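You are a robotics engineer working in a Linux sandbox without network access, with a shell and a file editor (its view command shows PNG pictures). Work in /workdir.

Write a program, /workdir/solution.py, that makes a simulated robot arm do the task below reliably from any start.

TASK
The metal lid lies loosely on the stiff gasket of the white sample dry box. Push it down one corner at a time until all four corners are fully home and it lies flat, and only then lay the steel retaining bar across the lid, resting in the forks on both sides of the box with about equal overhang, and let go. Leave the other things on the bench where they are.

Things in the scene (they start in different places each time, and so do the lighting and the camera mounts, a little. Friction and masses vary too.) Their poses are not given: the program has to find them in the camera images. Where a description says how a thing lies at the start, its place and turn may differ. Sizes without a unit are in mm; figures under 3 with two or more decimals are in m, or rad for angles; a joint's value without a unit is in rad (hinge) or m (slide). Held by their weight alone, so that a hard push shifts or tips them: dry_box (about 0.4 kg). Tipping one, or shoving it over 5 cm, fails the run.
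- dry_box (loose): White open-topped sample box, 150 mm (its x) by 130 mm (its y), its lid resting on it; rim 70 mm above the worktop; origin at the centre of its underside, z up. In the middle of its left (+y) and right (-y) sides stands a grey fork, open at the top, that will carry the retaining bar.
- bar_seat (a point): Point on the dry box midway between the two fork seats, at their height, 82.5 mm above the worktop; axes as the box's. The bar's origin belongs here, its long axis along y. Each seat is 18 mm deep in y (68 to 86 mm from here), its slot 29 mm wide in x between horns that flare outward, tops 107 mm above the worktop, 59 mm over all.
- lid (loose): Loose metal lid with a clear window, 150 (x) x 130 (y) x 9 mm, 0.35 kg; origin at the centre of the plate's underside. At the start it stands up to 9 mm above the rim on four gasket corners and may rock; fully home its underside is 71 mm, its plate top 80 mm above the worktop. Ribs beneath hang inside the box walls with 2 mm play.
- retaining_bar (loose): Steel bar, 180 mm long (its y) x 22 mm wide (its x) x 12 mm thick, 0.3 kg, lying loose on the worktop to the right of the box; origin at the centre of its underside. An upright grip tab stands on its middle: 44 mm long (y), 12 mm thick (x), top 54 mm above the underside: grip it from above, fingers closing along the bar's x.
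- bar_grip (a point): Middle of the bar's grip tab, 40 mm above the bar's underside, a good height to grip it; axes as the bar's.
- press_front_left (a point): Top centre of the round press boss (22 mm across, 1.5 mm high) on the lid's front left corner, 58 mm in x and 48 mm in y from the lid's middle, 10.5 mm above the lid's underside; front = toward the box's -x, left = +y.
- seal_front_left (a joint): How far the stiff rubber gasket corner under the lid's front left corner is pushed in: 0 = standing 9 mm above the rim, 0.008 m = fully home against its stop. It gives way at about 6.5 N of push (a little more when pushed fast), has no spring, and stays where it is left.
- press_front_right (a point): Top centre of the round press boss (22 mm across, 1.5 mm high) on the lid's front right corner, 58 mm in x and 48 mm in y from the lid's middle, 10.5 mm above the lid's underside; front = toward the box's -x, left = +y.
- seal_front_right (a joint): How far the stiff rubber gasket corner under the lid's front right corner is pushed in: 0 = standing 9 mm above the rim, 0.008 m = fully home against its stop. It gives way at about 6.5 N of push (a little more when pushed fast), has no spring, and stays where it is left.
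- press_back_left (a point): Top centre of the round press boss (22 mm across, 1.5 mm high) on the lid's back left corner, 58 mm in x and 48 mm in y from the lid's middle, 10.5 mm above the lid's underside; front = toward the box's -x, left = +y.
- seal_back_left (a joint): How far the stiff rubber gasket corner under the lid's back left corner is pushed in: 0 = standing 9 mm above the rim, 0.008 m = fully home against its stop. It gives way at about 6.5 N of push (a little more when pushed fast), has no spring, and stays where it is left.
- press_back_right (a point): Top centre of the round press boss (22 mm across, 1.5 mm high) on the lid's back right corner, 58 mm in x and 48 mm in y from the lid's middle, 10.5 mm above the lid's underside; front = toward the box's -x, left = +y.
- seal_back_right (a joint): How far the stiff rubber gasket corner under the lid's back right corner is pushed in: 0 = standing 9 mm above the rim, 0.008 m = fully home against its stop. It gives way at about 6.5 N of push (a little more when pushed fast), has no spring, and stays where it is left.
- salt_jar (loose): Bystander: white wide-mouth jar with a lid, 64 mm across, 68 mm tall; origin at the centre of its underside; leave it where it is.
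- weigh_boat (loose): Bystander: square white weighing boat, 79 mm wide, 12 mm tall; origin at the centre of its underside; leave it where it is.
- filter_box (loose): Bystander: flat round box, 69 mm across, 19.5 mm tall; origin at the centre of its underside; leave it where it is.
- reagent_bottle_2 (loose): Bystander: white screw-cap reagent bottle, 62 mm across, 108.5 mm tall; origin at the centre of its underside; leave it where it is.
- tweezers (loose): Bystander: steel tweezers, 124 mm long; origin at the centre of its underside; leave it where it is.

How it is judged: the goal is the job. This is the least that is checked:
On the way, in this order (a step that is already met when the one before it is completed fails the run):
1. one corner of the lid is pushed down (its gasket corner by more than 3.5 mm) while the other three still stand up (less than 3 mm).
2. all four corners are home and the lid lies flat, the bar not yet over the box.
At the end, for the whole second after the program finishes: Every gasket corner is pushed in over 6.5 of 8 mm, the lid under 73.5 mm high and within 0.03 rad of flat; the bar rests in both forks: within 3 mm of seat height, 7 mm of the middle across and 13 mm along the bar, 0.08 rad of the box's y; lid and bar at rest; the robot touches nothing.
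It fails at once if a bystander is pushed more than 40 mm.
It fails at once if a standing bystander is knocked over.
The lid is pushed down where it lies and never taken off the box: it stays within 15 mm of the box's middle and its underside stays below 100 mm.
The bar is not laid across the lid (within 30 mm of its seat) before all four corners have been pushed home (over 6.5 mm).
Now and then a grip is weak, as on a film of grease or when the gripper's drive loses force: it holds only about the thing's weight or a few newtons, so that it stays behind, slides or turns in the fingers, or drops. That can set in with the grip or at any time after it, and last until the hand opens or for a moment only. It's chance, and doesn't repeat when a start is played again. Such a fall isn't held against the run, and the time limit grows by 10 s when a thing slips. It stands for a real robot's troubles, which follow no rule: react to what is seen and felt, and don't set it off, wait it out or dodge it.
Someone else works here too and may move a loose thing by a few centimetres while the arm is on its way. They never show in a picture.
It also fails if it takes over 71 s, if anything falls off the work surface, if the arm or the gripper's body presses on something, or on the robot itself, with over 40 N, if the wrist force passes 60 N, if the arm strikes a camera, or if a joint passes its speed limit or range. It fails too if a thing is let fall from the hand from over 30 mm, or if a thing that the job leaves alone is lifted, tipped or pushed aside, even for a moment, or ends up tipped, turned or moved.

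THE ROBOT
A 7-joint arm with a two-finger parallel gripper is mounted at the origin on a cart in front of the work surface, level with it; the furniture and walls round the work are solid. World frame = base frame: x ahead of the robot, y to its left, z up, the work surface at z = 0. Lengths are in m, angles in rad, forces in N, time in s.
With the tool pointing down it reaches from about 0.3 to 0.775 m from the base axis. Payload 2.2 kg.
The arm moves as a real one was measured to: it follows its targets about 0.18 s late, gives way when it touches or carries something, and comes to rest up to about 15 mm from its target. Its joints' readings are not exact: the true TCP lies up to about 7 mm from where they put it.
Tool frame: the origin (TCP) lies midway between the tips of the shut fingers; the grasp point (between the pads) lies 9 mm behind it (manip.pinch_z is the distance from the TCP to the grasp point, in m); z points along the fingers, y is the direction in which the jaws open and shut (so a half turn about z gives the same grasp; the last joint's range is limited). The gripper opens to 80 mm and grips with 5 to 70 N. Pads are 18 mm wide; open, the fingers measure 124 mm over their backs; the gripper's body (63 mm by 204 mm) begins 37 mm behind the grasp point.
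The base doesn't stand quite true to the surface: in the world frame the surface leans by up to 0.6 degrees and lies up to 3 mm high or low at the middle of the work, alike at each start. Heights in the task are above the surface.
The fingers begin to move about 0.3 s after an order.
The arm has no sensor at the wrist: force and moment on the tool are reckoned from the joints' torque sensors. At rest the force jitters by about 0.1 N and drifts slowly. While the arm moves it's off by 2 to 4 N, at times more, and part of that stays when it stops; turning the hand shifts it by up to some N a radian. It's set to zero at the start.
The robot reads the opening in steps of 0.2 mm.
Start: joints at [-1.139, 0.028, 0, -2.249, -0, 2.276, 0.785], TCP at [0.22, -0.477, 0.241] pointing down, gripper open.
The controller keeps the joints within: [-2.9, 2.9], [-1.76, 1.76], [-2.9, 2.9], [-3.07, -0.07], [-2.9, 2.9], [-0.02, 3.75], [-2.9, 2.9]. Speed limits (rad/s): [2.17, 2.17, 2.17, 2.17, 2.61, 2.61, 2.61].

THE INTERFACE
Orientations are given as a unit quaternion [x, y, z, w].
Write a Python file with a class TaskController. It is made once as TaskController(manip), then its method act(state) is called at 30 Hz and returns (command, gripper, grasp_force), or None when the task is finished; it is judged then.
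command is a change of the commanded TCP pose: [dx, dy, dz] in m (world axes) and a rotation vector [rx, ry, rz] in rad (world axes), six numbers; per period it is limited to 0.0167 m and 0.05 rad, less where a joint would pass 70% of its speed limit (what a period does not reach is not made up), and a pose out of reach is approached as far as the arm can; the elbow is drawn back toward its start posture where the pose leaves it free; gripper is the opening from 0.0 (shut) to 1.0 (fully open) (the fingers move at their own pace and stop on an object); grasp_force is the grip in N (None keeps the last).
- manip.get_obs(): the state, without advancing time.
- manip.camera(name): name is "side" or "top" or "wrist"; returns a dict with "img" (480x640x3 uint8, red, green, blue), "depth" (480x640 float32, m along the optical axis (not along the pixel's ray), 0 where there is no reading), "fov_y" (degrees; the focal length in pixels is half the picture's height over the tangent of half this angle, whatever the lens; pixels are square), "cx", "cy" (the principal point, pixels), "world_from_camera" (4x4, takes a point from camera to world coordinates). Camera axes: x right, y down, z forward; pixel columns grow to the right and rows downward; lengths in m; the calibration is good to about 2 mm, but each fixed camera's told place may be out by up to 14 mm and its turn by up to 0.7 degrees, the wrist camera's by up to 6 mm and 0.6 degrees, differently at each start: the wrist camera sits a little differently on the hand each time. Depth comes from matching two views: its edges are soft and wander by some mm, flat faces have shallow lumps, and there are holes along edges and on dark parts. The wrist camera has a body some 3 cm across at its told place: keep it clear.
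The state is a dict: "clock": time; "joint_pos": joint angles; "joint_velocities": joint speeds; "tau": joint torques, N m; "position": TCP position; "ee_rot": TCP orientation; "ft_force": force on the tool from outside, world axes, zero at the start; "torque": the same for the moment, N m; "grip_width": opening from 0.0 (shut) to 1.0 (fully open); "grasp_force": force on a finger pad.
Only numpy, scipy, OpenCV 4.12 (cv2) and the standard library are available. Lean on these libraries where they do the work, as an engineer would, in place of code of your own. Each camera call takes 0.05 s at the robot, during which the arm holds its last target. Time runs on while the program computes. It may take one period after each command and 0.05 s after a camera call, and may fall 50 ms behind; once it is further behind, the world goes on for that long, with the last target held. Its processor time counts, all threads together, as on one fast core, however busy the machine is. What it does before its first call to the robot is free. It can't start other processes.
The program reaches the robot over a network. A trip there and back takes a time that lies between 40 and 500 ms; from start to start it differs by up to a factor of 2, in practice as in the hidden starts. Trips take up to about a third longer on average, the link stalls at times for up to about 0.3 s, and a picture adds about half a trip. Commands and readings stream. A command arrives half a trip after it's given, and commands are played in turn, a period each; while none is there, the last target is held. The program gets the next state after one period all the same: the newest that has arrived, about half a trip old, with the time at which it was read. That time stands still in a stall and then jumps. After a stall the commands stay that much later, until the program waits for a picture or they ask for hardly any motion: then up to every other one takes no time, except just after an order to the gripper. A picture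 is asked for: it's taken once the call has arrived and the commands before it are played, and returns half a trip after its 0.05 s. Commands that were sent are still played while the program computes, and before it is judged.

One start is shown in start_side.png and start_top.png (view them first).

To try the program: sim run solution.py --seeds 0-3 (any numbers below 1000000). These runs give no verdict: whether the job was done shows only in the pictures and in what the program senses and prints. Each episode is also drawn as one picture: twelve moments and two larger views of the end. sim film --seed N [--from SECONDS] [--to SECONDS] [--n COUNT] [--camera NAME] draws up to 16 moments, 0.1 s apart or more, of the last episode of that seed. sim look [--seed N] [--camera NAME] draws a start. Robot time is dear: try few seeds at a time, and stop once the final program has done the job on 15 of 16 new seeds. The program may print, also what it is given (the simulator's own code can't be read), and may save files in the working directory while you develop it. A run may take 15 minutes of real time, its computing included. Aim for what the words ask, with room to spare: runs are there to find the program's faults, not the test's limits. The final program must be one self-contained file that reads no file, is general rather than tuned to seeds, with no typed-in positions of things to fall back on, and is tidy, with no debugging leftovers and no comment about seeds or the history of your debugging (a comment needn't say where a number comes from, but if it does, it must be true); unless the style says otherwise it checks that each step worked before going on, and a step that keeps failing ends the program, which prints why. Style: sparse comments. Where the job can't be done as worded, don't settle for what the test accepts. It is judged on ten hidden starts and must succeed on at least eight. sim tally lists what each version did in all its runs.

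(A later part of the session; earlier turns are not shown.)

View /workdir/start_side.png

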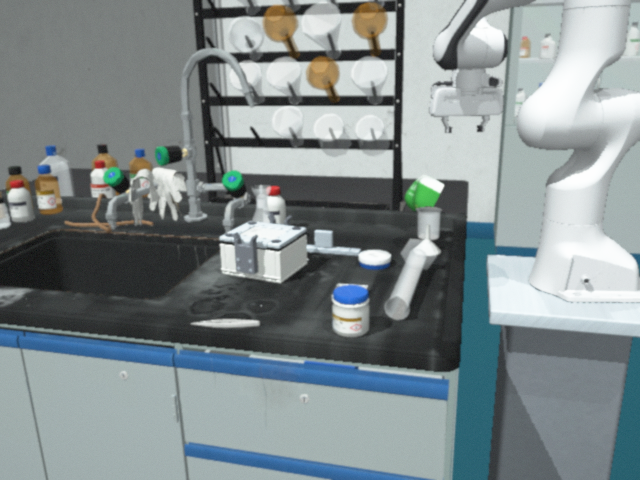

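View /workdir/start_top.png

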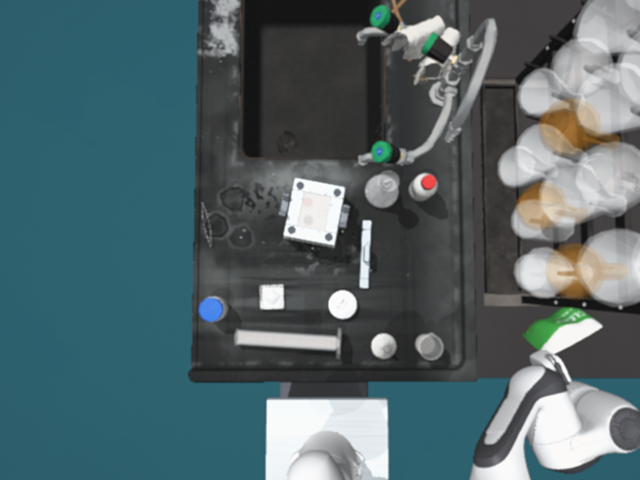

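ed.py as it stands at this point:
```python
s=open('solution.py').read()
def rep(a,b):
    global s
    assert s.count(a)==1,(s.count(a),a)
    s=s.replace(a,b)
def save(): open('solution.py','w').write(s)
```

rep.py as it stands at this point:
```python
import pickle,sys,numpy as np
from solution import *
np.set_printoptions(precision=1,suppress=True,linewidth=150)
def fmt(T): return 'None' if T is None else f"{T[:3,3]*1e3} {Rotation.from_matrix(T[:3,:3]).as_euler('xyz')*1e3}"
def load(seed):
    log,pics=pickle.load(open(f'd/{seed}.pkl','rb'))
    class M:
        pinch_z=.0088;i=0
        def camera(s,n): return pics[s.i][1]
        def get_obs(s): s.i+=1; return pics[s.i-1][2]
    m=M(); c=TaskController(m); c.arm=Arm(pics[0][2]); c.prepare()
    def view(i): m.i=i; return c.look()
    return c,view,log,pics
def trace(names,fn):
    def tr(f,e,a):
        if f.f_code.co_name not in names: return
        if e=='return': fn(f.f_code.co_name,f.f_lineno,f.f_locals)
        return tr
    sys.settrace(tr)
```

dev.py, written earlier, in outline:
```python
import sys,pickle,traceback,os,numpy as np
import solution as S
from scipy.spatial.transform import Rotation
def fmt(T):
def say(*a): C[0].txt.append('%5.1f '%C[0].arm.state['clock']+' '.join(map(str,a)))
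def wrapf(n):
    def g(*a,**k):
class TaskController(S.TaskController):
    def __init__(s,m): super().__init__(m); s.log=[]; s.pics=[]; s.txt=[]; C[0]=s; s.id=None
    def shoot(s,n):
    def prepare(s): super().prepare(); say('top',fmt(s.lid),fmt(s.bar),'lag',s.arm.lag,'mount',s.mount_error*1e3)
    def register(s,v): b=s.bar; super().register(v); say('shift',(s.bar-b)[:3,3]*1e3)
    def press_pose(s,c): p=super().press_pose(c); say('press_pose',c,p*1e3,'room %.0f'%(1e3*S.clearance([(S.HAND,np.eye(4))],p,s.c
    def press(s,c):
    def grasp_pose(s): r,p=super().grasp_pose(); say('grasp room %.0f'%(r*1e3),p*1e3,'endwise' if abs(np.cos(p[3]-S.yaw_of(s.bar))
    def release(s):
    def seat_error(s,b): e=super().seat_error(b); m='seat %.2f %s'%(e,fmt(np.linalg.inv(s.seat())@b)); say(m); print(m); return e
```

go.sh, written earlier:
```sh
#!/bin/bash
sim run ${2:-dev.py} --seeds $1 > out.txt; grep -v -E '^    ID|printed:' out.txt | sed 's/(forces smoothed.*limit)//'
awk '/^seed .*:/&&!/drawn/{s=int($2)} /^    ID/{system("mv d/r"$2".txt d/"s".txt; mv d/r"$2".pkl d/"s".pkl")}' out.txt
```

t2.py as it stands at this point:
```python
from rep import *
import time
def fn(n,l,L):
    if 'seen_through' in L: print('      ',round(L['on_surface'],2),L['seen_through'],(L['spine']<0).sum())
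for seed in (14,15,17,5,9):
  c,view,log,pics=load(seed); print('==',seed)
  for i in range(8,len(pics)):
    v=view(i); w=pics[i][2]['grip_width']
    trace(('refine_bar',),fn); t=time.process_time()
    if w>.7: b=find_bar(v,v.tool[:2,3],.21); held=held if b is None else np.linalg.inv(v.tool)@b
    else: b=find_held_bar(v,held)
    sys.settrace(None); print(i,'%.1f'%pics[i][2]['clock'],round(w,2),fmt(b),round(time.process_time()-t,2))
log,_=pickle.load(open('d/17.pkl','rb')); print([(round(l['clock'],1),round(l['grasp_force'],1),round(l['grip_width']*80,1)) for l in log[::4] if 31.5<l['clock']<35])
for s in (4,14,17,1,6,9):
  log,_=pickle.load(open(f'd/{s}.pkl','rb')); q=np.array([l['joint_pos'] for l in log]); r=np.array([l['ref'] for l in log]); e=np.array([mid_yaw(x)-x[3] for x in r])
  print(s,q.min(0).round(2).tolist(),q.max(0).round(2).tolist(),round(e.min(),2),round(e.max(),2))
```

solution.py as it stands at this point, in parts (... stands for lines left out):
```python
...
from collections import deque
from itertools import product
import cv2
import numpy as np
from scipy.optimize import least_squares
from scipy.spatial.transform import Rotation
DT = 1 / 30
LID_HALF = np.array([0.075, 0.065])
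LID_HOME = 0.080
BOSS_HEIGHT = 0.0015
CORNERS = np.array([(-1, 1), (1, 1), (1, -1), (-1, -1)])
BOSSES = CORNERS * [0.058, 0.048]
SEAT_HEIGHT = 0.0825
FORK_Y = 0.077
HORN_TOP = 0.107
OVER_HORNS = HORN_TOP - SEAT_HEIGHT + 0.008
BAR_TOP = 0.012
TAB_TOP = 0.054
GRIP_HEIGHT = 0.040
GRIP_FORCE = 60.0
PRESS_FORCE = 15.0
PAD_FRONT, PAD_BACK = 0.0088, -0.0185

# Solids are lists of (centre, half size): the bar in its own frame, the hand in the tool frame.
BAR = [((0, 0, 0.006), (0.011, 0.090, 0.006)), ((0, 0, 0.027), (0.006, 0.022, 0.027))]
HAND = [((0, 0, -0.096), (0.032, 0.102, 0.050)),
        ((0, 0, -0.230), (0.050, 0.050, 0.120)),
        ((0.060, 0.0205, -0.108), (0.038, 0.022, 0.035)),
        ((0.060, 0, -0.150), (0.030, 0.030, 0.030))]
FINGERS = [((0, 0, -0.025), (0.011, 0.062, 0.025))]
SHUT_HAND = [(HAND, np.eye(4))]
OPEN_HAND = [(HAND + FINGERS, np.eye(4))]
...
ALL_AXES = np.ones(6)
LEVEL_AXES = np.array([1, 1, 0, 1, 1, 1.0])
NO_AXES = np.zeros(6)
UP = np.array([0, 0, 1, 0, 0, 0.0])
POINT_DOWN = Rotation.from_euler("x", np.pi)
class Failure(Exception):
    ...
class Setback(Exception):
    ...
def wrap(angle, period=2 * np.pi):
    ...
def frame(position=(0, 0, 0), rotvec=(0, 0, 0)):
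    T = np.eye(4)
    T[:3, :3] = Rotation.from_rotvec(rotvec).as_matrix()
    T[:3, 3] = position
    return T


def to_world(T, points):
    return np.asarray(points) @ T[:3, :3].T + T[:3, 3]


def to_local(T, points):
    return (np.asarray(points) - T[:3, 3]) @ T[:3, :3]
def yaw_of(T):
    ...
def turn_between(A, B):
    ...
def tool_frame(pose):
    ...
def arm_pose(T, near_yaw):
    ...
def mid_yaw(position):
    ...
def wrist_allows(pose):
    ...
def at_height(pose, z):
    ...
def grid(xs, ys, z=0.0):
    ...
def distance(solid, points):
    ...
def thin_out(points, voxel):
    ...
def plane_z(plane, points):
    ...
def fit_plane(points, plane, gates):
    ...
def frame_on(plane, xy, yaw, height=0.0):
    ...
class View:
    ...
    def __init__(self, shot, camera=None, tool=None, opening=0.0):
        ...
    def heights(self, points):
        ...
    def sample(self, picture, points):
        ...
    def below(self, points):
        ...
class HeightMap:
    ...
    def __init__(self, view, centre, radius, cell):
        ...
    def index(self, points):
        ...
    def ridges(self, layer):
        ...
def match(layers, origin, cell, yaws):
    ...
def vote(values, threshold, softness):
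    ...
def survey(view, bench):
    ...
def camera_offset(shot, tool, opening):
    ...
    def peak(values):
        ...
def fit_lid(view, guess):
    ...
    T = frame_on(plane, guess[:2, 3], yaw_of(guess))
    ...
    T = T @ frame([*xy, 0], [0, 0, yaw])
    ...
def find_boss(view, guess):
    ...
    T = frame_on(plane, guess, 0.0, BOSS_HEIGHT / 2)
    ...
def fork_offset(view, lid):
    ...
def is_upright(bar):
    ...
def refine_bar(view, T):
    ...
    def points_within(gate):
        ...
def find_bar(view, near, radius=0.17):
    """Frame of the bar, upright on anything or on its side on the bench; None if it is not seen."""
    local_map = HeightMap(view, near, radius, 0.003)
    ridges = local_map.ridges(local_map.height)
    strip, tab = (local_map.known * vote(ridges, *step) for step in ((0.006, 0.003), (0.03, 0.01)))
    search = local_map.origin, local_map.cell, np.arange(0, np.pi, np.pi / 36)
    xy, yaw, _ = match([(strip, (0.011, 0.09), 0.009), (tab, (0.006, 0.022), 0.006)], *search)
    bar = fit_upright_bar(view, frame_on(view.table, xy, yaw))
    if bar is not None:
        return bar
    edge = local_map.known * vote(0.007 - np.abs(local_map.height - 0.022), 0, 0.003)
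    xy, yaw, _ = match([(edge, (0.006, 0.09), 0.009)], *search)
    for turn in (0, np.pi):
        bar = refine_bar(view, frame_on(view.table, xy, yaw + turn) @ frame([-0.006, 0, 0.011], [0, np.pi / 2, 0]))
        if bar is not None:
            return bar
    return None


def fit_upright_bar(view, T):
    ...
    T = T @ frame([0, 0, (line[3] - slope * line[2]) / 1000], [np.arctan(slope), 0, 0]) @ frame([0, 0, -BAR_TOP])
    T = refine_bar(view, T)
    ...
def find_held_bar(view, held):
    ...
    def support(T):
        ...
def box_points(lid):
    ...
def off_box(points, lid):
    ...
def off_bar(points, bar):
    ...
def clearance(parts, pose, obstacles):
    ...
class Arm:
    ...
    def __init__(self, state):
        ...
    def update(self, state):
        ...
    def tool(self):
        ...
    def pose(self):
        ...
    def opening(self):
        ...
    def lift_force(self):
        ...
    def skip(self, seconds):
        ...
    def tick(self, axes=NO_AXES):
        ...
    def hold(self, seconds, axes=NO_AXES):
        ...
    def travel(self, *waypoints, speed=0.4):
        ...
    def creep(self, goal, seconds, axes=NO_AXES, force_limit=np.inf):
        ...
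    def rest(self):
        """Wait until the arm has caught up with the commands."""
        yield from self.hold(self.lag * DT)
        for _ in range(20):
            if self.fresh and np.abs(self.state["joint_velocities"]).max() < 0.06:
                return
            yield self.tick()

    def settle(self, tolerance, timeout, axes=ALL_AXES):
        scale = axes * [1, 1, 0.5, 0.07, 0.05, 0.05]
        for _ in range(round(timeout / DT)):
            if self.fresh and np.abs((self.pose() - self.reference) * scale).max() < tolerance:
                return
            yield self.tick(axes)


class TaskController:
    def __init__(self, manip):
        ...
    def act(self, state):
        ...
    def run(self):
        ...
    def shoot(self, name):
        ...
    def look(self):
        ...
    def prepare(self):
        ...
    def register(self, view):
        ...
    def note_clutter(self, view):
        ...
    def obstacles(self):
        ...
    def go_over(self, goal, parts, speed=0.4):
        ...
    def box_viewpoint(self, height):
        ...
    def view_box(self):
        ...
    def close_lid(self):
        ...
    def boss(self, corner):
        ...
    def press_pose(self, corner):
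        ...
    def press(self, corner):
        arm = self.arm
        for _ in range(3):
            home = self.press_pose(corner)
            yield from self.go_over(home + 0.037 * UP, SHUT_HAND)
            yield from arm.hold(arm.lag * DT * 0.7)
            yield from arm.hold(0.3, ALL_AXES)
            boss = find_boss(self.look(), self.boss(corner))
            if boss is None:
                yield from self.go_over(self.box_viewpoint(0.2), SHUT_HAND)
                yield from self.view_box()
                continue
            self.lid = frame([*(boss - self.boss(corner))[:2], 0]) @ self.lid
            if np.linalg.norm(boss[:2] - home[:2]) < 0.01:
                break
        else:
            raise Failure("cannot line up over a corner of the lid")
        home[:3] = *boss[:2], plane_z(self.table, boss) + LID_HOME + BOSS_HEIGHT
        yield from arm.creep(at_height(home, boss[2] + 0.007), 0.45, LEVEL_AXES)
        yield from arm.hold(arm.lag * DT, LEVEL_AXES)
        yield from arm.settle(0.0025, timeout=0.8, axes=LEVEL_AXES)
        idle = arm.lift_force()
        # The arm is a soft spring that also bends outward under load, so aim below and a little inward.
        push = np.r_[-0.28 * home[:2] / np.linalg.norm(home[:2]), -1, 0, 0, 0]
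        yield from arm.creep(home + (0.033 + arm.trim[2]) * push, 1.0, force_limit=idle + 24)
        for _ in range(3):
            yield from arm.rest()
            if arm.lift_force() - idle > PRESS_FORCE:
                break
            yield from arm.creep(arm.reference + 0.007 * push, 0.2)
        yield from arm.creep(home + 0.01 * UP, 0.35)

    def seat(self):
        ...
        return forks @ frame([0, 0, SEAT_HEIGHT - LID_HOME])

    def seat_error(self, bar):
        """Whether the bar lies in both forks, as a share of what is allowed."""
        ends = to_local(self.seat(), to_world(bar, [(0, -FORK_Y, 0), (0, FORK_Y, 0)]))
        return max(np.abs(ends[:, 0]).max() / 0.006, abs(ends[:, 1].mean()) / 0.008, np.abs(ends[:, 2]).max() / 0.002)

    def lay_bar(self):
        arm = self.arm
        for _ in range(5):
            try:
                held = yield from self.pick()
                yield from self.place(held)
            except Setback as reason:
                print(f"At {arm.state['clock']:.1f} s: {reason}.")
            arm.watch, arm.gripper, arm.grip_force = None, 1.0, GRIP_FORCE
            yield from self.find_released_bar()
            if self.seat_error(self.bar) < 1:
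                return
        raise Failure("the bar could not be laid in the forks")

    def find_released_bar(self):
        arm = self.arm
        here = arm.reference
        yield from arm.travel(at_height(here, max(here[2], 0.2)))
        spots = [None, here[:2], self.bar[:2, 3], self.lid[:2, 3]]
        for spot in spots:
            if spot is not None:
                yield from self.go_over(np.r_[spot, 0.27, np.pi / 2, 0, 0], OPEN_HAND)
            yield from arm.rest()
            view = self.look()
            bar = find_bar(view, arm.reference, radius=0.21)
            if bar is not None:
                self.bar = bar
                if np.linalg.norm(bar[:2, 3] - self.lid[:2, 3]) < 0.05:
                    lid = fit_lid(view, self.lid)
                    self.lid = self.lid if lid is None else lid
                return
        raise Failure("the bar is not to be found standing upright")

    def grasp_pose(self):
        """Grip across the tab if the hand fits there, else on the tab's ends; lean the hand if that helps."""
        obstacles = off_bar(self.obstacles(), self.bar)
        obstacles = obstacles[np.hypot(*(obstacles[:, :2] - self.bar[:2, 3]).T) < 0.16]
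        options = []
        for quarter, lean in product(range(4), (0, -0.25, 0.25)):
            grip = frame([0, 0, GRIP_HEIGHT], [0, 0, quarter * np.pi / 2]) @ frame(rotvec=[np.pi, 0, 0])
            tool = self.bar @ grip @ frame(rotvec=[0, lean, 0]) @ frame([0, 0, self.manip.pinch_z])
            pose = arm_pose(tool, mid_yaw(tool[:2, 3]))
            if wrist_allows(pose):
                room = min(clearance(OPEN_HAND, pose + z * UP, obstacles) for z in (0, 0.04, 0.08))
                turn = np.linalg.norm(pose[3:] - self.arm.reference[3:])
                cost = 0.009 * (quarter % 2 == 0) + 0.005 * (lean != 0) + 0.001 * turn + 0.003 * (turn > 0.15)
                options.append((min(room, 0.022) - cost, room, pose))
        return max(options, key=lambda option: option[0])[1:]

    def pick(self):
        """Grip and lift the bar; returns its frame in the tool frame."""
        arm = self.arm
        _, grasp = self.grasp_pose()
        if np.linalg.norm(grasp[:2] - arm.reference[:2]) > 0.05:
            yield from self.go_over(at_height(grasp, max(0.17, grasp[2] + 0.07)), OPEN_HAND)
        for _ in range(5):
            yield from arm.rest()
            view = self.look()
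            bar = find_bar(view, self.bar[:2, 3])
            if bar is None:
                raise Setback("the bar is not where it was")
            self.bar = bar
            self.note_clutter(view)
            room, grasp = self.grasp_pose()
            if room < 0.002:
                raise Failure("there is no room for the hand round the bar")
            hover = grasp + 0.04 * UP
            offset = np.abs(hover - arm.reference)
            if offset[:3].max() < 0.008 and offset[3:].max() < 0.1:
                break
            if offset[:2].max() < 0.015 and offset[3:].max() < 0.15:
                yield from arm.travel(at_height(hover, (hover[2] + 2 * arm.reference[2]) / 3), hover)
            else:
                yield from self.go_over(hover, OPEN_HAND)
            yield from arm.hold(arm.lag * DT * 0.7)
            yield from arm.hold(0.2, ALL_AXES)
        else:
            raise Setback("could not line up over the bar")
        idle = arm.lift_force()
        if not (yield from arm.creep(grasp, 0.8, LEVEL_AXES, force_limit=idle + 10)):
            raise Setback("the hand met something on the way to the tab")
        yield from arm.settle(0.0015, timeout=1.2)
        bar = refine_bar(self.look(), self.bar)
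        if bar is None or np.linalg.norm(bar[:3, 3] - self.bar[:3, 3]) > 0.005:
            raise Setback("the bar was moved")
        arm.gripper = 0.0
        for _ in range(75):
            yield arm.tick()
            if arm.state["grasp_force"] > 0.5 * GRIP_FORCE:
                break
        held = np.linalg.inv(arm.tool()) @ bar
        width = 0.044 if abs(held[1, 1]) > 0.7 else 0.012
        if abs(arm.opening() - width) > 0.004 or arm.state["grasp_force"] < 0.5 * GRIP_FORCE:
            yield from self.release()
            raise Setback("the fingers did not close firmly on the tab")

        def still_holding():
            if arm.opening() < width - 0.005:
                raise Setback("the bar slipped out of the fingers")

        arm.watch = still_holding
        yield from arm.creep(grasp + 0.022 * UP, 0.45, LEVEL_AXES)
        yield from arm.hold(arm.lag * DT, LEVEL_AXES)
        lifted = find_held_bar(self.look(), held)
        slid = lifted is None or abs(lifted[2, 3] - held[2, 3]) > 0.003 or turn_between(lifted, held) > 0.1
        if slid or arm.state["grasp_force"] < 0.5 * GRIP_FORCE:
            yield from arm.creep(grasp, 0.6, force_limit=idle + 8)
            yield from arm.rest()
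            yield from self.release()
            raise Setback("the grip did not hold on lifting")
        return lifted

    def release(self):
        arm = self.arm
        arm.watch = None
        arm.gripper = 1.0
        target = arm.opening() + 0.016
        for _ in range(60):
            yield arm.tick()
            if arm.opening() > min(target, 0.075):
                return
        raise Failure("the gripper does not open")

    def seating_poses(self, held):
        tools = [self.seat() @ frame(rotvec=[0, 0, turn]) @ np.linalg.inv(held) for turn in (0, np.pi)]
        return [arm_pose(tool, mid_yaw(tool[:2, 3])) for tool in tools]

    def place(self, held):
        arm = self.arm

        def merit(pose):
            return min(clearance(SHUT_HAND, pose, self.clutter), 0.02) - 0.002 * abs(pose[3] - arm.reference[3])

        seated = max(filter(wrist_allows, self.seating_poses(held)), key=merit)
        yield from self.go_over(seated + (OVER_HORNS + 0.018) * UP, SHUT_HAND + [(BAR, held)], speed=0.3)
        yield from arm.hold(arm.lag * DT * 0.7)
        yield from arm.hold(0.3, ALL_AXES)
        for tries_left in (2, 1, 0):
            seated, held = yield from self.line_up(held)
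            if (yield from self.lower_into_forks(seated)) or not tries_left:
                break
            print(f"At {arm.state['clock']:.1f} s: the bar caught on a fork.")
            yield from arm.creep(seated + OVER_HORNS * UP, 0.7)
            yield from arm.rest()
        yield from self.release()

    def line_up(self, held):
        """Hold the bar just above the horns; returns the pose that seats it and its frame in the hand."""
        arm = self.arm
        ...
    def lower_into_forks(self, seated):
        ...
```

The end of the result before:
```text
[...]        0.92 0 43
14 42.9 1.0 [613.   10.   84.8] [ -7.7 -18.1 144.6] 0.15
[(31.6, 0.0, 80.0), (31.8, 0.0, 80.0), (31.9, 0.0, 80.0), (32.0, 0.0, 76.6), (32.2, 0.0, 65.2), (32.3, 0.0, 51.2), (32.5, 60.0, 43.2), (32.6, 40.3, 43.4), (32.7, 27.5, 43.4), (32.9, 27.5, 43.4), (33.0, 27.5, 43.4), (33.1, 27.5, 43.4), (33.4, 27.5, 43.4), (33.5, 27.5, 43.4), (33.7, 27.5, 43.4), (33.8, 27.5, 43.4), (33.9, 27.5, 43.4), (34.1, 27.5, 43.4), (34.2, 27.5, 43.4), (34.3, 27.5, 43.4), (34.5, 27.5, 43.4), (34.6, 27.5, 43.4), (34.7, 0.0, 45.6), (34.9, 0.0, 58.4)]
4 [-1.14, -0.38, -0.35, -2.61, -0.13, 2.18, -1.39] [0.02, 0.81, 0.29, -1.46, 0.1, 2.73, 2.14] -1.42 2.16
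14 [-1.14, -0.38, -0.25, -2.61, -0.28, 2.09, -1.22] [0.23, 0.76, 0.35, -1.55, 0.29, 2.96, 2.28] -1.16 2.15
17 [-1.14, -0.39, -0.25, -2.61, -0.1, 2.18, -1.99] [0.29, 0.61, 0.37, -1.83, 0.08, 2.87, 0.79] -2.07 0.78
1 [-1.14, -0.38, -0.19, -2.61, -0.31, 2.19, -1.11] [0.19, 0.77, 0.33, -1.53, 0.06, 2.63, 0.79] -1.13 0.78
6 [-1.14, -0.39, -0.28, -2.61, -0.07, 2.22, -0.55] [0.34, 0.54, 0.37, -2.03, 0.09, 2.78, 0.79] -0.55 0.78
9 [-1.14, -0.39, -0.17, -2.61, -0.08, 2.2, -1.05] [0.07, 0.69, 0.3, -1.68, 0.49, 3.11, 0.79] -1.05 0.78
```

```bash
cd /workdir; python3 - <<'E'
from ed import *
rep("""        bar = refine_bar(view, frame_on(view.table, xy, yaw + turn) @ frame([-0.006, 0, 0.011], [0, np.pi / 2, 0]))
""","""        bar = refine_bar(view, frame_on(view.table, xy, yaw + turn) @ ON_ITS_SIDE)
""")
rep("""def to_world(""","""# A fallen bar rests on an upper edge and on the tip of its tab.
ON_ITS_SIDE = frame([-0.007, 0, 0.0124], [0, np.pi / 2 + 0.12, 0])


def to_world(""")
save()
E
cat > t2.py <<'E'
from rep import *
o=[]
def fn(n,l,L):
    if 'seen_through' in L: print('      ',round(L['on_surface'],2),L['seen_through'],(L['spine']<0).sum())
    if n=='find_bar':
        im=cv2.applyColorMap(np.clip(L['local_map'].height*5000+20,0,255).astype('u1'),cv2.COLORMAP_TURBO); im=cv2.resize(im,None,fx=4,fy=4,interpolation=0)
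        p=(L['xy']-L['local_map'].origin)/.003*4+2; d=np.array([-np.sin(L['yaw']),np.cos(L['yaw'])])*120
        cv2.line(im,tuple((p-d)[::-1].astype(int).tolist()),tuple((p+d)[::-1].astype(int).tolist()),(255,255,255)); o.append(im)
for seed,idx in ((14,(13,14,15)),(15,(13,14,15)),(17,(18,19,20))):
  c,view,log,pics=load(seed); print('==',seed)
  for i in idx:
    v=view(i); trace(('refine_bar','find_bar'),fn); b=find_bar(v,v.tool[:2,3],.21); sys.settrace(None); print(i,fmt(b),None if b is None else v.heights(b[:3,3])*1e3)
cv2.imwrite('m.png',np.vstack([np.hstack(o[i:i+3]) for i in (0,3,6)]))
E
python3 t2.py
```

View /workdir/m.png

```text
== 14
       0.82 31 23
       0.85 6 40
13 None None
       0.78 23 27
       0.69 23 32
       0.95 0 32
14 [ 598.3 -150.3   10.5] [3037.8 1467.2  476.2] 11.958790953200468
15 None None
== 15
       0.34 48 4
       0.98 0 43
13 [559.7 -88.8  17.2] [ 3130.   1445.7 -1069.2] 11.873950139478309
       0.93 21 24
       0.98 0 43
14 [558.9 -91.4  13.9] [ 3112.3  1435.  -1096.6] 12.276797583142121
       0.99 0 43
15 [559.6 -89.3  17.4] [-3126.7  1443.  -1050.2] 12.040272609902715
== 17
       0.86 18 36
18 None None
       0.85 12 43
       0.78 15 27
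       0.98 0 26
19 [514.7 -59.6  10.4] [-3138.9  1462.5  2428. ] 12.290632062653385
20 None None
```

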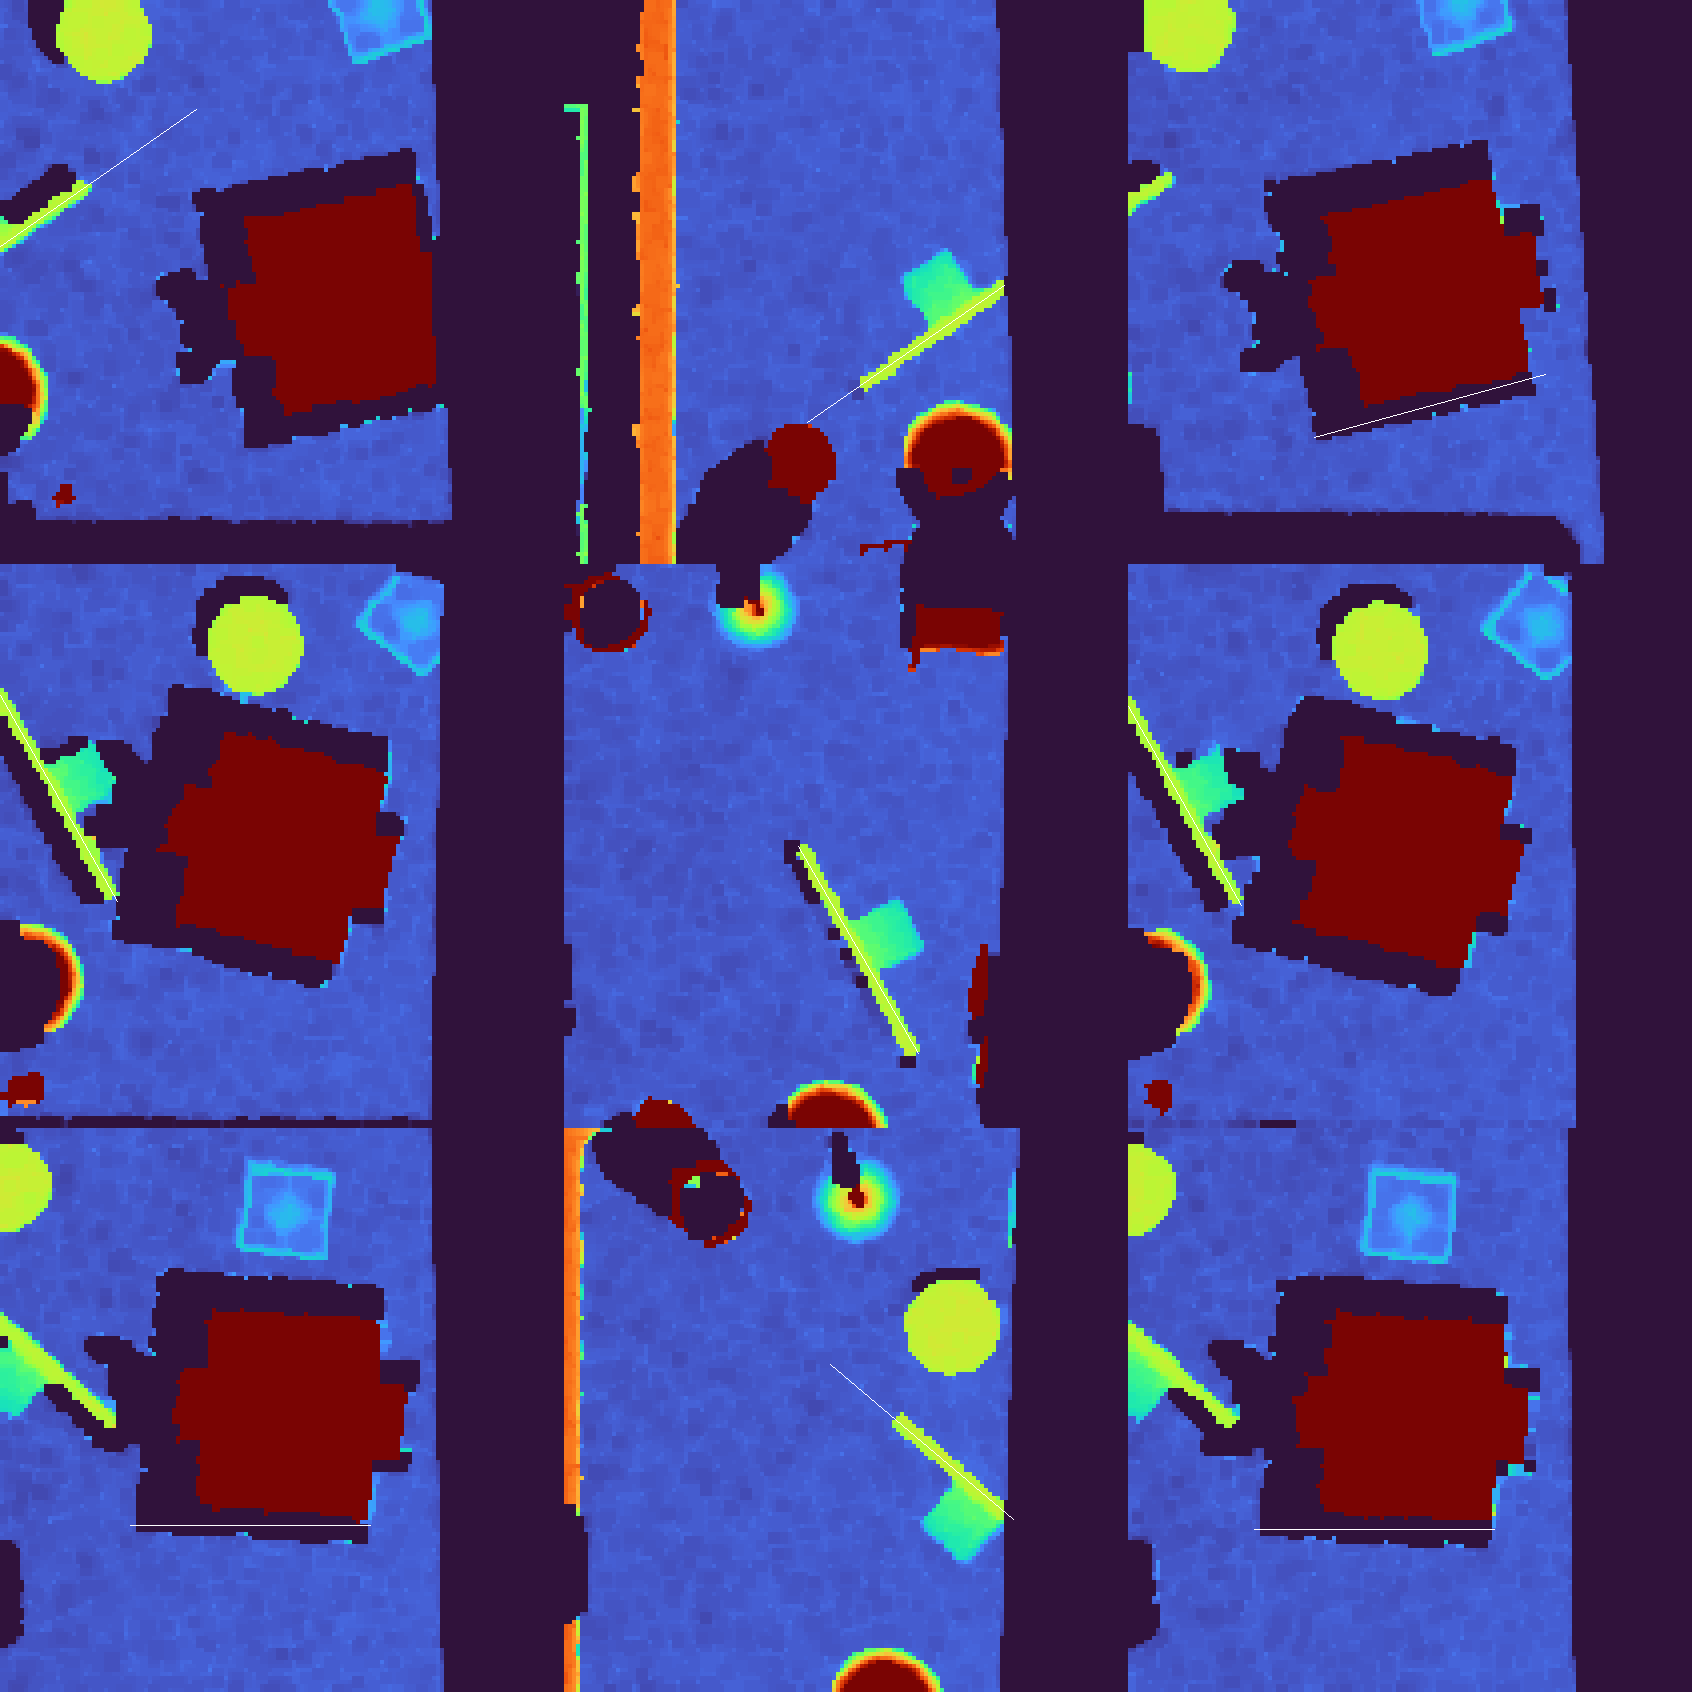

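```bash
cd /workdir; python3 - <<'E'
import ed
from ed import *
def between(a,b,new):
    i=ed.s.index(a); j=ed.s.index(b,i); ed.s=ed.s[:i]+new+ed.s[j:]
rep("[(edge, (0.006, 0.09), 0.009)]","[(edge, (0.006, 0.09), 0.0055)]")
rep("< 2.55","< 2.65")
between("    def lay_bar","    def release",'''    def lay_bar(self):
        arm = self.arm
        for _ in range(6):
            try:
                grasp = yield from self.reach_for_bar()
                if is_upright(self.bar):
                    held = yield from self.pick_up(grasp)
                    yield from self.place(held)
                else:
                    yield from self.stand_bar_up(grasp)
            except Setback as reason:
                print(f"At {arm.state['clock']:.1f} s: {reason}.")
            arm.watch, arm.gripper, arm.grip_force = None, 1.0, GRIP_FORCE
            yield from self.find_released_bar()
            if self.seat_error(self.bar) < 1:
                return
        raise Failure("the bar could not be laid in the forks")

    def find_released_bar(self):
        arm = self.arm
        here, last_seen = arm.pose(), self.bar[:2, 3]
        yield from arm.travel(np.r_[here[:2], max(arm.reference[2], 0.2), here[3], 0, 0])
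        for spot in (None, (here[:2] + last_seen) / 2, last_seen, self.lid[:2, 3]):
            if spot is not None:
                yield from self.go_over(np.r_[spot, 0.28, np.clip(here[3], -1.4, 2.8), 0, 0], OPEN_HAND)
            yield from arm.rest()
            view = self.look()
            bar = find_bar(view, to_world(view.tool, [-0.04, 0, 0]), radius=0.24)
            if bar is not None:
                self.bar = bar
                if np.linalg.norm(view.tool[:2, 3] - self.lid[:2, 3]) < 0.1:
                    lid = fit_lid(view, self.lid)
                    self.lid = self.lid if lid is None else lid
                return
        raise Failure("the bar is nowhere to be found")

    def grasp_pose(self):
        """Grip across the tab if the hand fits there, else on the tab's ends; lean the hand if that helps."""
        obstacles = off_bar(self.obstacles(), self.bar)
        obstacles = obstacles[np.hypot(*(obstacles[:, :2] - self.bar[:2, 3]).T) < 0.2]
        if is_upright(self.bar):
            tab, quarters = self.bar @ frame([0, 0, GRIP_HEIGHT]), range(4)
        else:
            toward_tab = np.arctan2(self.bar[1, 2], self.bar[0, 2])
            tab, quarters = frame_on(self.table, to_world(self.bar, [0, 0, PIVOT_GRIP]), toward_tab, 0.013), (0, 2)
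        options = []
        for quarter, lean in product(quarters, (0, -0.25, 0.25)):
            tool = tab @ frame(rotvec=[0, 0, quarter * np.pi / 2]) @ frame(rotvec=[np.pi, 0, 0])
            tool = tool @ frame(rotvec=[0, lean, 0]) @ frame([0, 0, self.manip.pinch_z])
            pose = arm_pose(tool, mid_yaw(tool[:2, 3]))
            if wrist_allows(pose):
                room = min(clearance(OPEN_HAND, pose + z * UP, obstacles) for z in (0, 0.04, 0.08))
                turn = np.linalg.norm(pose[3:] - self.arm.reference[3:])
                cost = 0.009 * (quarter % 2 == 0) + 0.005 * (lean != 0) + 0.0015 * turn + 0.003 * (turn > 0.15)
                options.append((min(room, 0.022) - cost, room, pose))
        return max(options, key=lambda option: option[0])[1:]

    def reach_for_bar(self):
        """Bring the open fingers round the tab; returns that pose."""
        arm = self.arm
        _, grasp = self.grasp_pose()
        if np.linalg.norm(grasp[:2] - arm.reference[:2]) > 0.08:
            yield from self.go_over(at_height(grasp, max(0.18, grasp[2] + 0.07)), OPEN_HAND)
            yield from arm.rest()
        for _ in range(5):
            view = self.look()
            bar = find_bar(view, self.bar[:2, 3])
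            if bar is None:
                raise Setback("the bar is not where it was")
            self.bar = bar
            self.note_clutter(view)
            room, grasp = self.grasp_pose()
            if room < 0.002:
                raise Failure("there is no room for the hand round the bar")
            hover = grasp + 0.04 * UP
            offset = np.abs(hover - arm.reference)
            if offset[:3].max() < 0.008 and offset[3:].max() < 0.1:
                break
            if offset[:2].max() < 0.015 and offset[3:].max() < 0.15:
                yield from arm.travel(at_height(hover, (hover[2] + 2 * arm.reference[2]) / 3), hover)
            else:
                yield from self.go_over(hover, OPEN_HAND)
            yield from arm.arrive()
        else:
            raise Setback("could not line up over the bar")
        if not (yield from arm.creep(grasp, 0.8, LEVEL_AXES, force_limit=arm.lift_force() + 10)):
            raise Setback("the hand met something on the way to the tab")
        yield from arm.settle(0.0015, timeout=1.2)
        bar = refine_bar(self.look(), self.bar)
        if bar is None or np.linalg.norm(bar[:3, 3] - self.bar[:3, 3]) > 0.005:
            raise Setback("the bar was moved")
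        return grasp

    def grip(self, force):
        """Close on the tab and from then on watch that it stays between the fingers."""
        arm = self.arm
        width = 0.044 if abs(arm.tool()[:3, 1] @ self.bar[:3, 1]) > 0.7 else 0.012
        arm.gripper, arm.grip_force = 0.0, force
        for _ in range(60):
            yield arm.tick()
            if arm.state["grasp_force"] > 0.7 * force and arm.opening() < width + 0.002:
                break
        if abs(arm.opening() - width) > 0.004:
            yield from self.release()
            raise Setback("the fingers did not close on the tab")

        def still_holding():
            if arm.opening() < width - 0.005:
                raise Setback("the bar slipped out of the fingers")

        arm.watch = still_holding

    def pick_up(self, grasp):
        """Returns the lifted bar's frame in the tool frame."""
        arm = self.arm
        idle = arm.lift_force()
        held = np.linalg.inv(arm.tool()) @ self.bar
        yield from self.grip(GRIP_FORCE)
        yield from arm.creep(grasp + 0.022 * UP, 0.45, LEVEL_AXES)
        yield from arm.hold(arm.lag * DT, LEVEL_AXES)
        lifted = find_held_bar(self.look(), held)
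        slid = lifted is None or abs(lifted[2, 3] - held[2, 3]) > 0.004 or turn_between(lifted, held) > 0.15
        if slid or arm.state["grasp_force"] < 0.7 * GRIP_FORCE:
            yield from arm.creep(grasp, 0.6, force_limit=idle + 8)
            yield from arm.rest()
            yield from self.release()
            raise Setback("the grip did not hold on lifting")
        return lifted

    def stand_bar_up(self, grasp):
        """Roll a fallen bar over its edge, letting the tab swivel between lightly closed pads."""
        arm = self.arm
        print(f"At {arm.state['clock']:.1f} s: the bar lies on its side; standing it up.")
        yield from self.grip(SWIVEL_FORCE)
        outward = np.r_[self.bar[:2, 2] / np.linalg.norm(self.bar[:2, 2]), 0, 0, 0, 0]
        start = (PIVOT_GRIP + 0.013j)
        for angle in np.linspace(0, np.pi / 2, 45):
            shift = start * (np.exp(1j * angle) - 1)
            arm.reference = grasp + shift.real * outward + shift.imag * UP
            yield arm.tick()
        yield from arm.rest()
        yield from self.release()

''')
rep("PRESS_FORCE =","PIVOT_GRIP = 0.044\nSWIVEL_FORCE = 6.0\nPRESS_FORCE =")
rep("""    def settle(self""",'''    def arrive(self):
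        yield from self.hold(0.7 * self.lag * DT)
        yield from self.hold(0.3, ALL_AXES)

    def settle(self''')
ed.s=ed.s.replace("""            yield from arm.hold(arm.lag * DT * 0.7)
            yield from arm.hold(0.3, ALL_AXES)
""","""            yield from arm.arrive()
""")
rep("""        yield from arm.hold(arm.lag * DT * 0.7)
        yield from arm.hold(0.3, ALL_AXES)
""","""        yield from arm.arrive()
""")
save()
E
cat > tip.py <<'E'
import sys; sys.path.insert(0,'/workdir')
import dev,numpy as np,solution as S
class TaskController(dev.TaskController):
    tipped=False
    def close_lid(s):
        arm=s.arm; goal=s.box_viewpoint(.24); yield from arm.travel(np.r_[.36,-.2,.27,0,0,0],goal)
        v=yield from s.view_box(); s.register(v); s.note_clutter(v); s.forks=np.eye(4)
    def place(s,held):
        if s.tipped: raise S.Failure('test over: upright and gripped')
    def pick_up(s,grasp):
        if s.tipped: return (yield from super().pick_up(grasp))
        arm=s.arm; across=abs(arm.tool()[:3,1]@s.bar[:3,1])<.7
        d=np.r_[s.bar[:3,0],0,0,0]; d*= -np.sign(d[:2]@(np.array([.62,-.2])-s.bar[:2,3]))
        yield from arm.travel(grasp+.05*S.UP); arm.gripper=0
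        yield from arm.travel(grasp+.05*S.UP-.035*d); yield from arm.hold(.6)
        yield from arm.travel(grasp+.008*S.UP-.035*d); yield from arm.rest()
        yield from arm.creep(grasp+.008*S.UP+.02*d,.5); yield from arm.rest(); s.tipped=True
        raise S.Setback('tipped on purpose')
    def release(s):
        b=S.find_bar(s.look(),s.bar[:2,3]); yield from super().release()
E
sed -i 's/        if s.tipped: raise S.Failure(.*/&\n        yield/' tip.py
./go.sh 8,3,11 tip.py 2>&1 | head -30; for i in 8 3 11; do echo == $i; tail -n +4 d/$i.txt; done
```

```text
seed 8: ran (48.31 s, 4.15 s of it while the program computed)
  peaks : {'wrist_N': 2.53, 'joint_speed': 0.5}; upsets: ['retaining_bar was moved 16 mm at 6.8 s']
    At 14.2 s: tipped on purpose.
    seat 40.41 [-144.5 -256.1  -80.3] [3072.  1466.9 -667.2]
    At 21.5 s: the bar was moved.
    seat 39.94 [-144.1 -253.6  -79.6] [3101.7 1466.6 -645.2]
    At 27.6 s: the bar was moved.
    seat 39.90 [-144.4 -254.2  -79.5] [3107.7 1468.6 -634.7]
    At 33.7 s: the bar was moved.
    seat 39.85 [-145.  -254.9  -79.6] [3123.5 1469.2 -620.5]
    At 39.7 s: the bar was moved.
    seat 39.88 [-144.5 -254.3  -79.7] [3132.  1474.9 -612.8]
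    At 45.1 s: the bar was moved.
    seat 39.89 [-144.5 -254.5  -79.5] [3107.1 1470.4 -635.5]
    Stopped: the bar could not be laid in the forks
seed 3: stopped at 61.75 s: the program stopped with an error, or used up its computing time (61.75 s, 5.24 s of it while the program computed)
  peaks : {'wrist_N': 2.47, 'joint_speed': 0.53}; upsets: ['retaining_bar was moved 25 mm at 1.7 s']
    Traceback (most recent call last):
      File "/workdir/dev.py", line 41, in act
        if r is None or 70.8<st['clock']<70.85: pickle.dump((s.log,s.pics),open(f'/workdir/d/r{s.id}.pkl','wb'))
                                                ~~~~~~~~~~~^^^^^^^^^^^^^^^^^^^^^^^^^^^^^^^^^^^^^^^^^^^^^^^^^^^^^
    OSError: [Errno 27] File too large
    At 13.6 s: tipped on purpose.
    seat 42.56 [-236.6 -190.9  -79.6] [3135.7 1463.6  240.5]
    At 20.7 s: the bar lies on its side; standing it up.
    At 22.3 s: the bar slipped out of the fingers.
    seat 42.25 [-232.4 -199.   -79.9] [-3056.4  1460.6   363.1]
    At 28.4 s: the bar lies on its side; standing it up.
    seat 40.38 [-201.  -192.8  -80.1] [-3064.7  1452.5   363.4]
    At 38.1 s: the bar lies on its side; standing it up.
== 8
  4.8 grasp room 50 [ 458.  -201.    31.2 1134.5   -0.    -0. ] 
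  7.2 find_bar [ 467.3 -186.2   -0.5] [   6.9   15.  2714.5] 
  7.2 grasp room 50 [ 467.  -185.8   30.7 1143.6  -12.5  -10.8] 
  9.0 find_bar [ 466.7 -182.2   -0.5] [   2.5   15.  2715.5] 
  9.0 grasp room 50 [ 466.3 -182.    30.7 1144.6   -8.5  -12.6] 
 14.2 >> At 14.2 s: tipped on purpose.
 15.6 find_bar [ 449.4 -177.9   11.7] [3111.5 1442.  -457.9] 
 15.6 seat 40.41 [-144.5 -256.1  -80.3] [3072.  1466.9 -667.2]
 15.6 grasp room 24 [ 407.8 -159.     3.5 -428.4   91.3  216.7] endwise
 15.9 find_bar [ 448.8 -178.7   11.7] [3105.6 1444.1 -469.1] 
 15.9 grasp room 23 [ 407.3 -159.5    3.5 2707.8   92.4  215.9] endwise
 19.3 find_bar [ 447.9 -173.6   11.3] [3089.6 1445.6 -479.1] 
 19.3 grasp room 23 [ 406.2 -154.7    3.3 2714.9   98.6  217.1] endwise
 21.5 >> At 21.5 s: the bar was moved.
 23.0 find_bar [ 449.5 -175.4   12.3] [3136.9 1441.6 -440.3] 
 23.0 seat 39.94 [-144.1 -253.6  -79.6] [3101.7 1466.6 -645.2]
 23.0 grasp room 18 [ 410.  -157.     3.9 2706.1   -5.7  -10.4] endwise
 23.4 find_bar [ 449.2 -175.8   12.4] [-3136.9  1443.5  -426.4] 
 23.4 grasp room 18 [ 409.7 -157.6    3.9 2710.5   -5.6  -10.3] endwise
 25.4 find_bar [ 448.5 -171.2   11.9] [-3122.   1443.3  -406.2] 
 25.4 grasp room 17 [ 408.8 -153.1    3.6 2715.6    0.4  -12.9] endwise
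 27.6 >> At 27.6 s: the bar was moved.
 29.1 find_bar [ 449.2 -176.    12.4] [3141.3 1443.6 -431.2] 
 29.1 seat 39.90 [-144.4 -254.2  -79.5] [3107.7 1468.6 -634.7]
 29.1 grasp room 18 [ 409.7 -157.8    4.  2710.7   -5.5  -10.4] endwise
 29.4 find_bar [ 449.2 -176.3   12.5] [3119.8 1441.7 -450.4] 
 29.4 grasp room 17 [ 409.6 -158.2    4.  2713.1   -5.6  -10.5] endwise
 31.5 find_bar [ 448.  -172.3   11.8] [-3122.1  1444.4  -407.6] 
 31.5 grasp room 18 [ 408.4 -154.3    3.6 2714.3    0.1  -13.3] endwise
 33.7 >> At 33.7 s: the bar was moved.
 35.2 find_bar [ 448.7 -176.8   12.3] [-3128.7  1444.1  -419.7] 
 35.2 seat 39.85 [-145.  -254.9  -79.6] [3123.5 1469.2 -620.5]
 35.2 grasp room 16 [ 409.2 -158.6    4.  2709.    -5.7  -10.7] endwise
 35.7 find_bar [ 448.7 -177.2   12.5] [-3136.8  1438.4  -425.6] 
 35.7 grasp room 16 [ 409.2 -159.     3.9 2711.1   -5.7  -10.8] endwise
 37.7 find_bar [ 447.9 -172.3   11.9] [-3102.8  1442.7  -388.7] 
 37.7 grasp room 18 [ 408.3 -154.2    3.6 2713.8    0.4  -13.1] endwise
 39.7 >> At 39.7 s: the bar was moved.
 41.3 find_bar [ 449.2 -176.2   12.2] [-3120.4  1449.8  -412.1] 
 41.3 seat 39.88 [-144.5 -254.3  -79.7] [3132.  1474.9 -612.8]
 41.3 grasp room 17 [ 409.6 -157.9    4.  2708.1   -5.7  -10.3] endwise
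 41.6 find_bar [ 449.2 -175.9   12.4] [3140.3 1444.  -431.1] 
 41.6 grasp room 17 [ 409.6 -157.8    4.  2711.8   -5.6  -10.4] endwise
 43.7 find_bar [ 448.1 -172.2   11.9] [-3113.1  1443.9  -398.9] 
 43.7 grasp room 18 [ 408.5 -154.1    3.7 2714.     0.6  -13. ] endwise
 45.1 >> At 45.1 s: the bar was moved.
 46.7 find_bar [ 449.2 -176.3   12.4] [3141.3 1445.4 -431.4] 
 46.7 seat 39.89 [-144.5 -254.5  -79.5] [3107.1 1470.4 -635.5]
 46.7 >> Stopped: the bar could not be laid in the forks
== 3
  4.5 grasp room 37 [ 434.  -191.    31.2 1832.6    0.    -0. ] 
  6.8 find_bar [ 418.9 -166.5   -0.8] [-13.1   1.8 296.5] 
  6.8 grasp room 17 [ 418.9 -166.1   30.4 1867.3  -13.    -2.1] 
  8.6 find_bar [ 420.  -163.1   -0.5] [ -8.8  -1.9 298.7] 
  8.6 grasp room 17 [ 419.8 -162.9   30.7 1869.5   -7.9   -4.4] 
 13.6 >> At 13.6 s: tipped on purpose.
 15.2 find_bar [ 398.2 -174.5   11.9] [3027.2 1456.4  180.7] 
 15.2 seat 42.56 [-236.6 -190.9  -79.6] [3135.7 1463.6  240.5]
 15.2 grasp room 22 [ 354.4 -188.     4.4  294.3  -85.3  236.8] endwise
 15.5 find_bar [ 398.  -174.6   11.8] [3054.8 1457.6  207.3] 
 15.5 grasp room 22 [ 354.1 -188.     4.4  293.   -85.1  237.1] endwise
 18.9 find_bar [ 398.4 -169.3   11.2] [-3138.   1438.7   300. ] 
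 18.9 grasp room 24 [ 354.7 -182.6    3.1  296.4  -71.1  233.7] endwise
 20.7 >> At 20.7 s: the bar lies on its side; standing it up.
 22.3 >> At 22.3 s: the bar slipped out of the fingers.
 23.7 find_bar [ 402.8 -182.4   11.7] [3113.5 1454.9  298.6] 
 23.7 seat 42.25 [-232.4 -199.   -79.9] [-3056.4  1460.6   363.1]
 23.7 grasp room 22 [ 359.4 -197.2    4.1  326.3  -84.   233.5] endwise
 24.1 find_bar [ 402.6 -181.3   11.7] [3114.4 1456.7  298.2] 
 24.1 grasp room 23 [ 359.1 -196.     4.1  324.9  -83.7  233.9] endwise
 26.4 find_bar [ 403.1 -177.7   11.1] [3139.3 1440.9  327.3] 
 26.4 grasp room 24 [ 359.9 -192.5    3.1  329.5  -79.7  231.4] endwise
 28.4 >> At 28.4 s: the bar lies on its side; standing it up.
 31.2 find_bar [ 451.  -164.9   11.5] [3139.6 1464.8  339.7] 
 31.2 release err [ -1.3  -5.2  -2.4  14.9 -23.9  -8.8] F [-2.4 -0.9 -3. ]
 33.4 find_bar [ 433.9 -174.7   11.8] [3112.5 1446.8  306.3] 
 33.4 seat 40.38 [-201.  -192.8  -80.1] [-3064.7  1452.5   363.4]
 33.4 grasp room 41 [ 392.7 -189.2    3.9  335.6   -4.5   -3.3] endwise
 33.8 find_bar [ 434.3 -176.2   11.8] [3121.2 1453.9  315.4] 
 33.8 grasp room 41 [ 393.1 -190.7    3.9  335.9   -4.3   -3.4] endwise
 35.8 find_bar [ 434.  -170.9   11.7] [-3125.8  1443.6   355.2] 
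 35.8 grasp room 39 [ 392.9 -185.4    3.4  339.2    1.2   -5.3] endwise
 38.1 >> At 38.1 s: the bar lies on its side; standing it up.
 40.8 find_bar [ 472.5 -174.5   15.2] [-3138.2  1022.8 -2771.4] 
 40.8 release err [ -2.4  -4.1  -4.2  27.1   3.5 -13.4] F [-5.3 -0.8 -3.1]
 42.9 find_bar [ 464.  -165.8   11.9] [3115.3 1450.8  336.9] 
 42.9 seat 40.46 [-170.5 -185.3  -80.2] [-3057.1  1456.    398.9]
 42.9 grasp room 27 [ 423.2 -181.3    4.   363.3   -4.9   -3.3] endwise
 43.3 find_bar [ 464.4 -166.7   11.9] [3115.9 1453.9  337.9] 
 43.3 grasp room 27 [ 423.6 -182.3    4.   363.8   -4.7   -3.2] endwise
 45.4 find_bar [ 464.8 -162.8   11.7] [-3137.   1447.7   371.2] 
 45.4 grasp room 26 [ 424.  -178.4    3.5  366.6    0.8   -5.7] endwise
 47.4 >> At 47.4 s: the bar lies on its side; standing it up.
 50.1 find_bar [ 497.4 -152.7   15.5] [-3136.6   991.  -2731.9] 
 50.1 release err [ -1.9  -4.6  -2.4  38.5  -1.6 -11.4] F [-3.5 -1.5 -3.7]
 52.4 find_bar [ 494.3 -158.6   12.1] [3108.6 1452.1  366.2] 
 52.4 seat 40.46 [-139.9 -179.6  -80.2] [-3061.4  1456.9   430.7]
 52.4 grasp room 24 [ 454.1 -175.7    4.2  399.5   -4.9   -3.7] endwise
 52.7 find_bar [ 494.  -157.9   12.1] [3095.7 1446.5  353.8] 
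 52.7 grasp room 24 [ 453.8 -175.     4.1  400.1   -5.    -3.7] endwise
 54.8 find_bar [ 494.4 -154.8   11.7] [-3126.1  1449.7   422.2] 
 54.8 grasp room 23 [ 454.4 -172.1    3.6  406.6    0.2   -5.4] endwise
 56.6 >> At 56.6 s: the bar lies on its side; standing it up.
 59.4 find_bar [ 526.5 -143.1   15.6] [-3134.6  1012.8 -2691. ] 
 59.4 release err [ -1.7  -4.7  -2.5  38.4  -0.3 -12.2] F [-4.1 -2.4 -3.9]
 61.7 find_bar [ 524.8 -150.3   12.2] [3096.8 1448.7  395.8] 
 61.7 seat 40.46 [-109.  -172.8  -80.3] [-3075.4  1453.2   458. ]
 61.7 >> Stopped: the bar could not be laid in the forks
== 11
  4.4 grasp room 35 [ 438.  -132.    31.2   -0.    -0.     0. ] endwise
  7.0 find_bar [ 428.9 -133.9   -0.5] [-15.5  -7.3  56.8] 
  7.0 grasp room 48 [ 428.6 -133.4   30.7   56.7  -15.1   -8.2] endwise
  8.9 find_bar [ 429.2 -130.    -0.5] [-10.7  -9.3  56.2] 
  8.9 grasp room 47 [ 428.9 -129.7   30.7   56.2  -10.2   -9.9] endwise
 14.1 >> At 14.1 s: tipped on purpose.
 15.6 find_bar [ 401.9 -135.4   -0.4] [-15.5  -7.2  48. ] 
 15.6 seat 46.07 [ -89.7 -233.7  -92.1] [  0.2  12.5 331.9]
 15.6 grasp room 38 [ 401.7 -134.9   30.8   47.9  -15.1   -7.9] endwise
 15.9 find_bar [ 401.8 -135.2   -0.4] [-15.5  -7.3  41.7] 
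 15.9 grasp room 39 [ 401.5 -134.8   30.8   41.7  -15.2   -7.9] endwise
 17.9 find_bar [ 401.6 -130.6   -0.6] [-10.1  -9.   44.8] 
 17.9 grasp room 39 [ 401.3 -130.3   30.6   44.8   -9.6   -9.5] endwise
 22.1 find_held_bar [-1.6 -0.2 41.6] [-3138.2    -6.8    -2. ] 
 23.3 find_bar [ 404.  -132.1   -0.6] [-8.6 -9.6 46.7] 
 23.3 release err [ 1.3 -0.8  0.8  2.2 -1.8 -0.1] F [ 3.2 -2.   3. ]
 24.1 >> At 24.1 s: the grip did not hold on lifting.
 25.6 find_bar [ 404.4 -137.2   -0.4] [-15.3  -6.9  46.4] 
 25.6 seat 46.09 [ -86.7 -234.8  -92.2] [  0.4  12.8 330.4]
 25.6 grasp room 40 [ 404.2 -136.8   30.8   46.4  -14.9   -7.6] endwise
 25.9 find_bar [ 404.4 -137.6   -0.3] [-15.8  -6.9  40.9] 
 25.9 grasp room 40 [ 404.2 -137.1   30.9   40.9  -15.5   -7.5] endwise
 27.9 find_bar [ 404.3 -132.4   -0.6] [-10.2  -9.   44.5] 
 27.9 grasp room 40 [ 404.  -132.1   30.6   44.5   -9.8   -9.4] endwise
 32.0 find_held_bar [-0.3 -1.2 31.6] [3141.5   -6.1   -2.5] 
 32.0 >> Stopped: test over: upright and gripped
```

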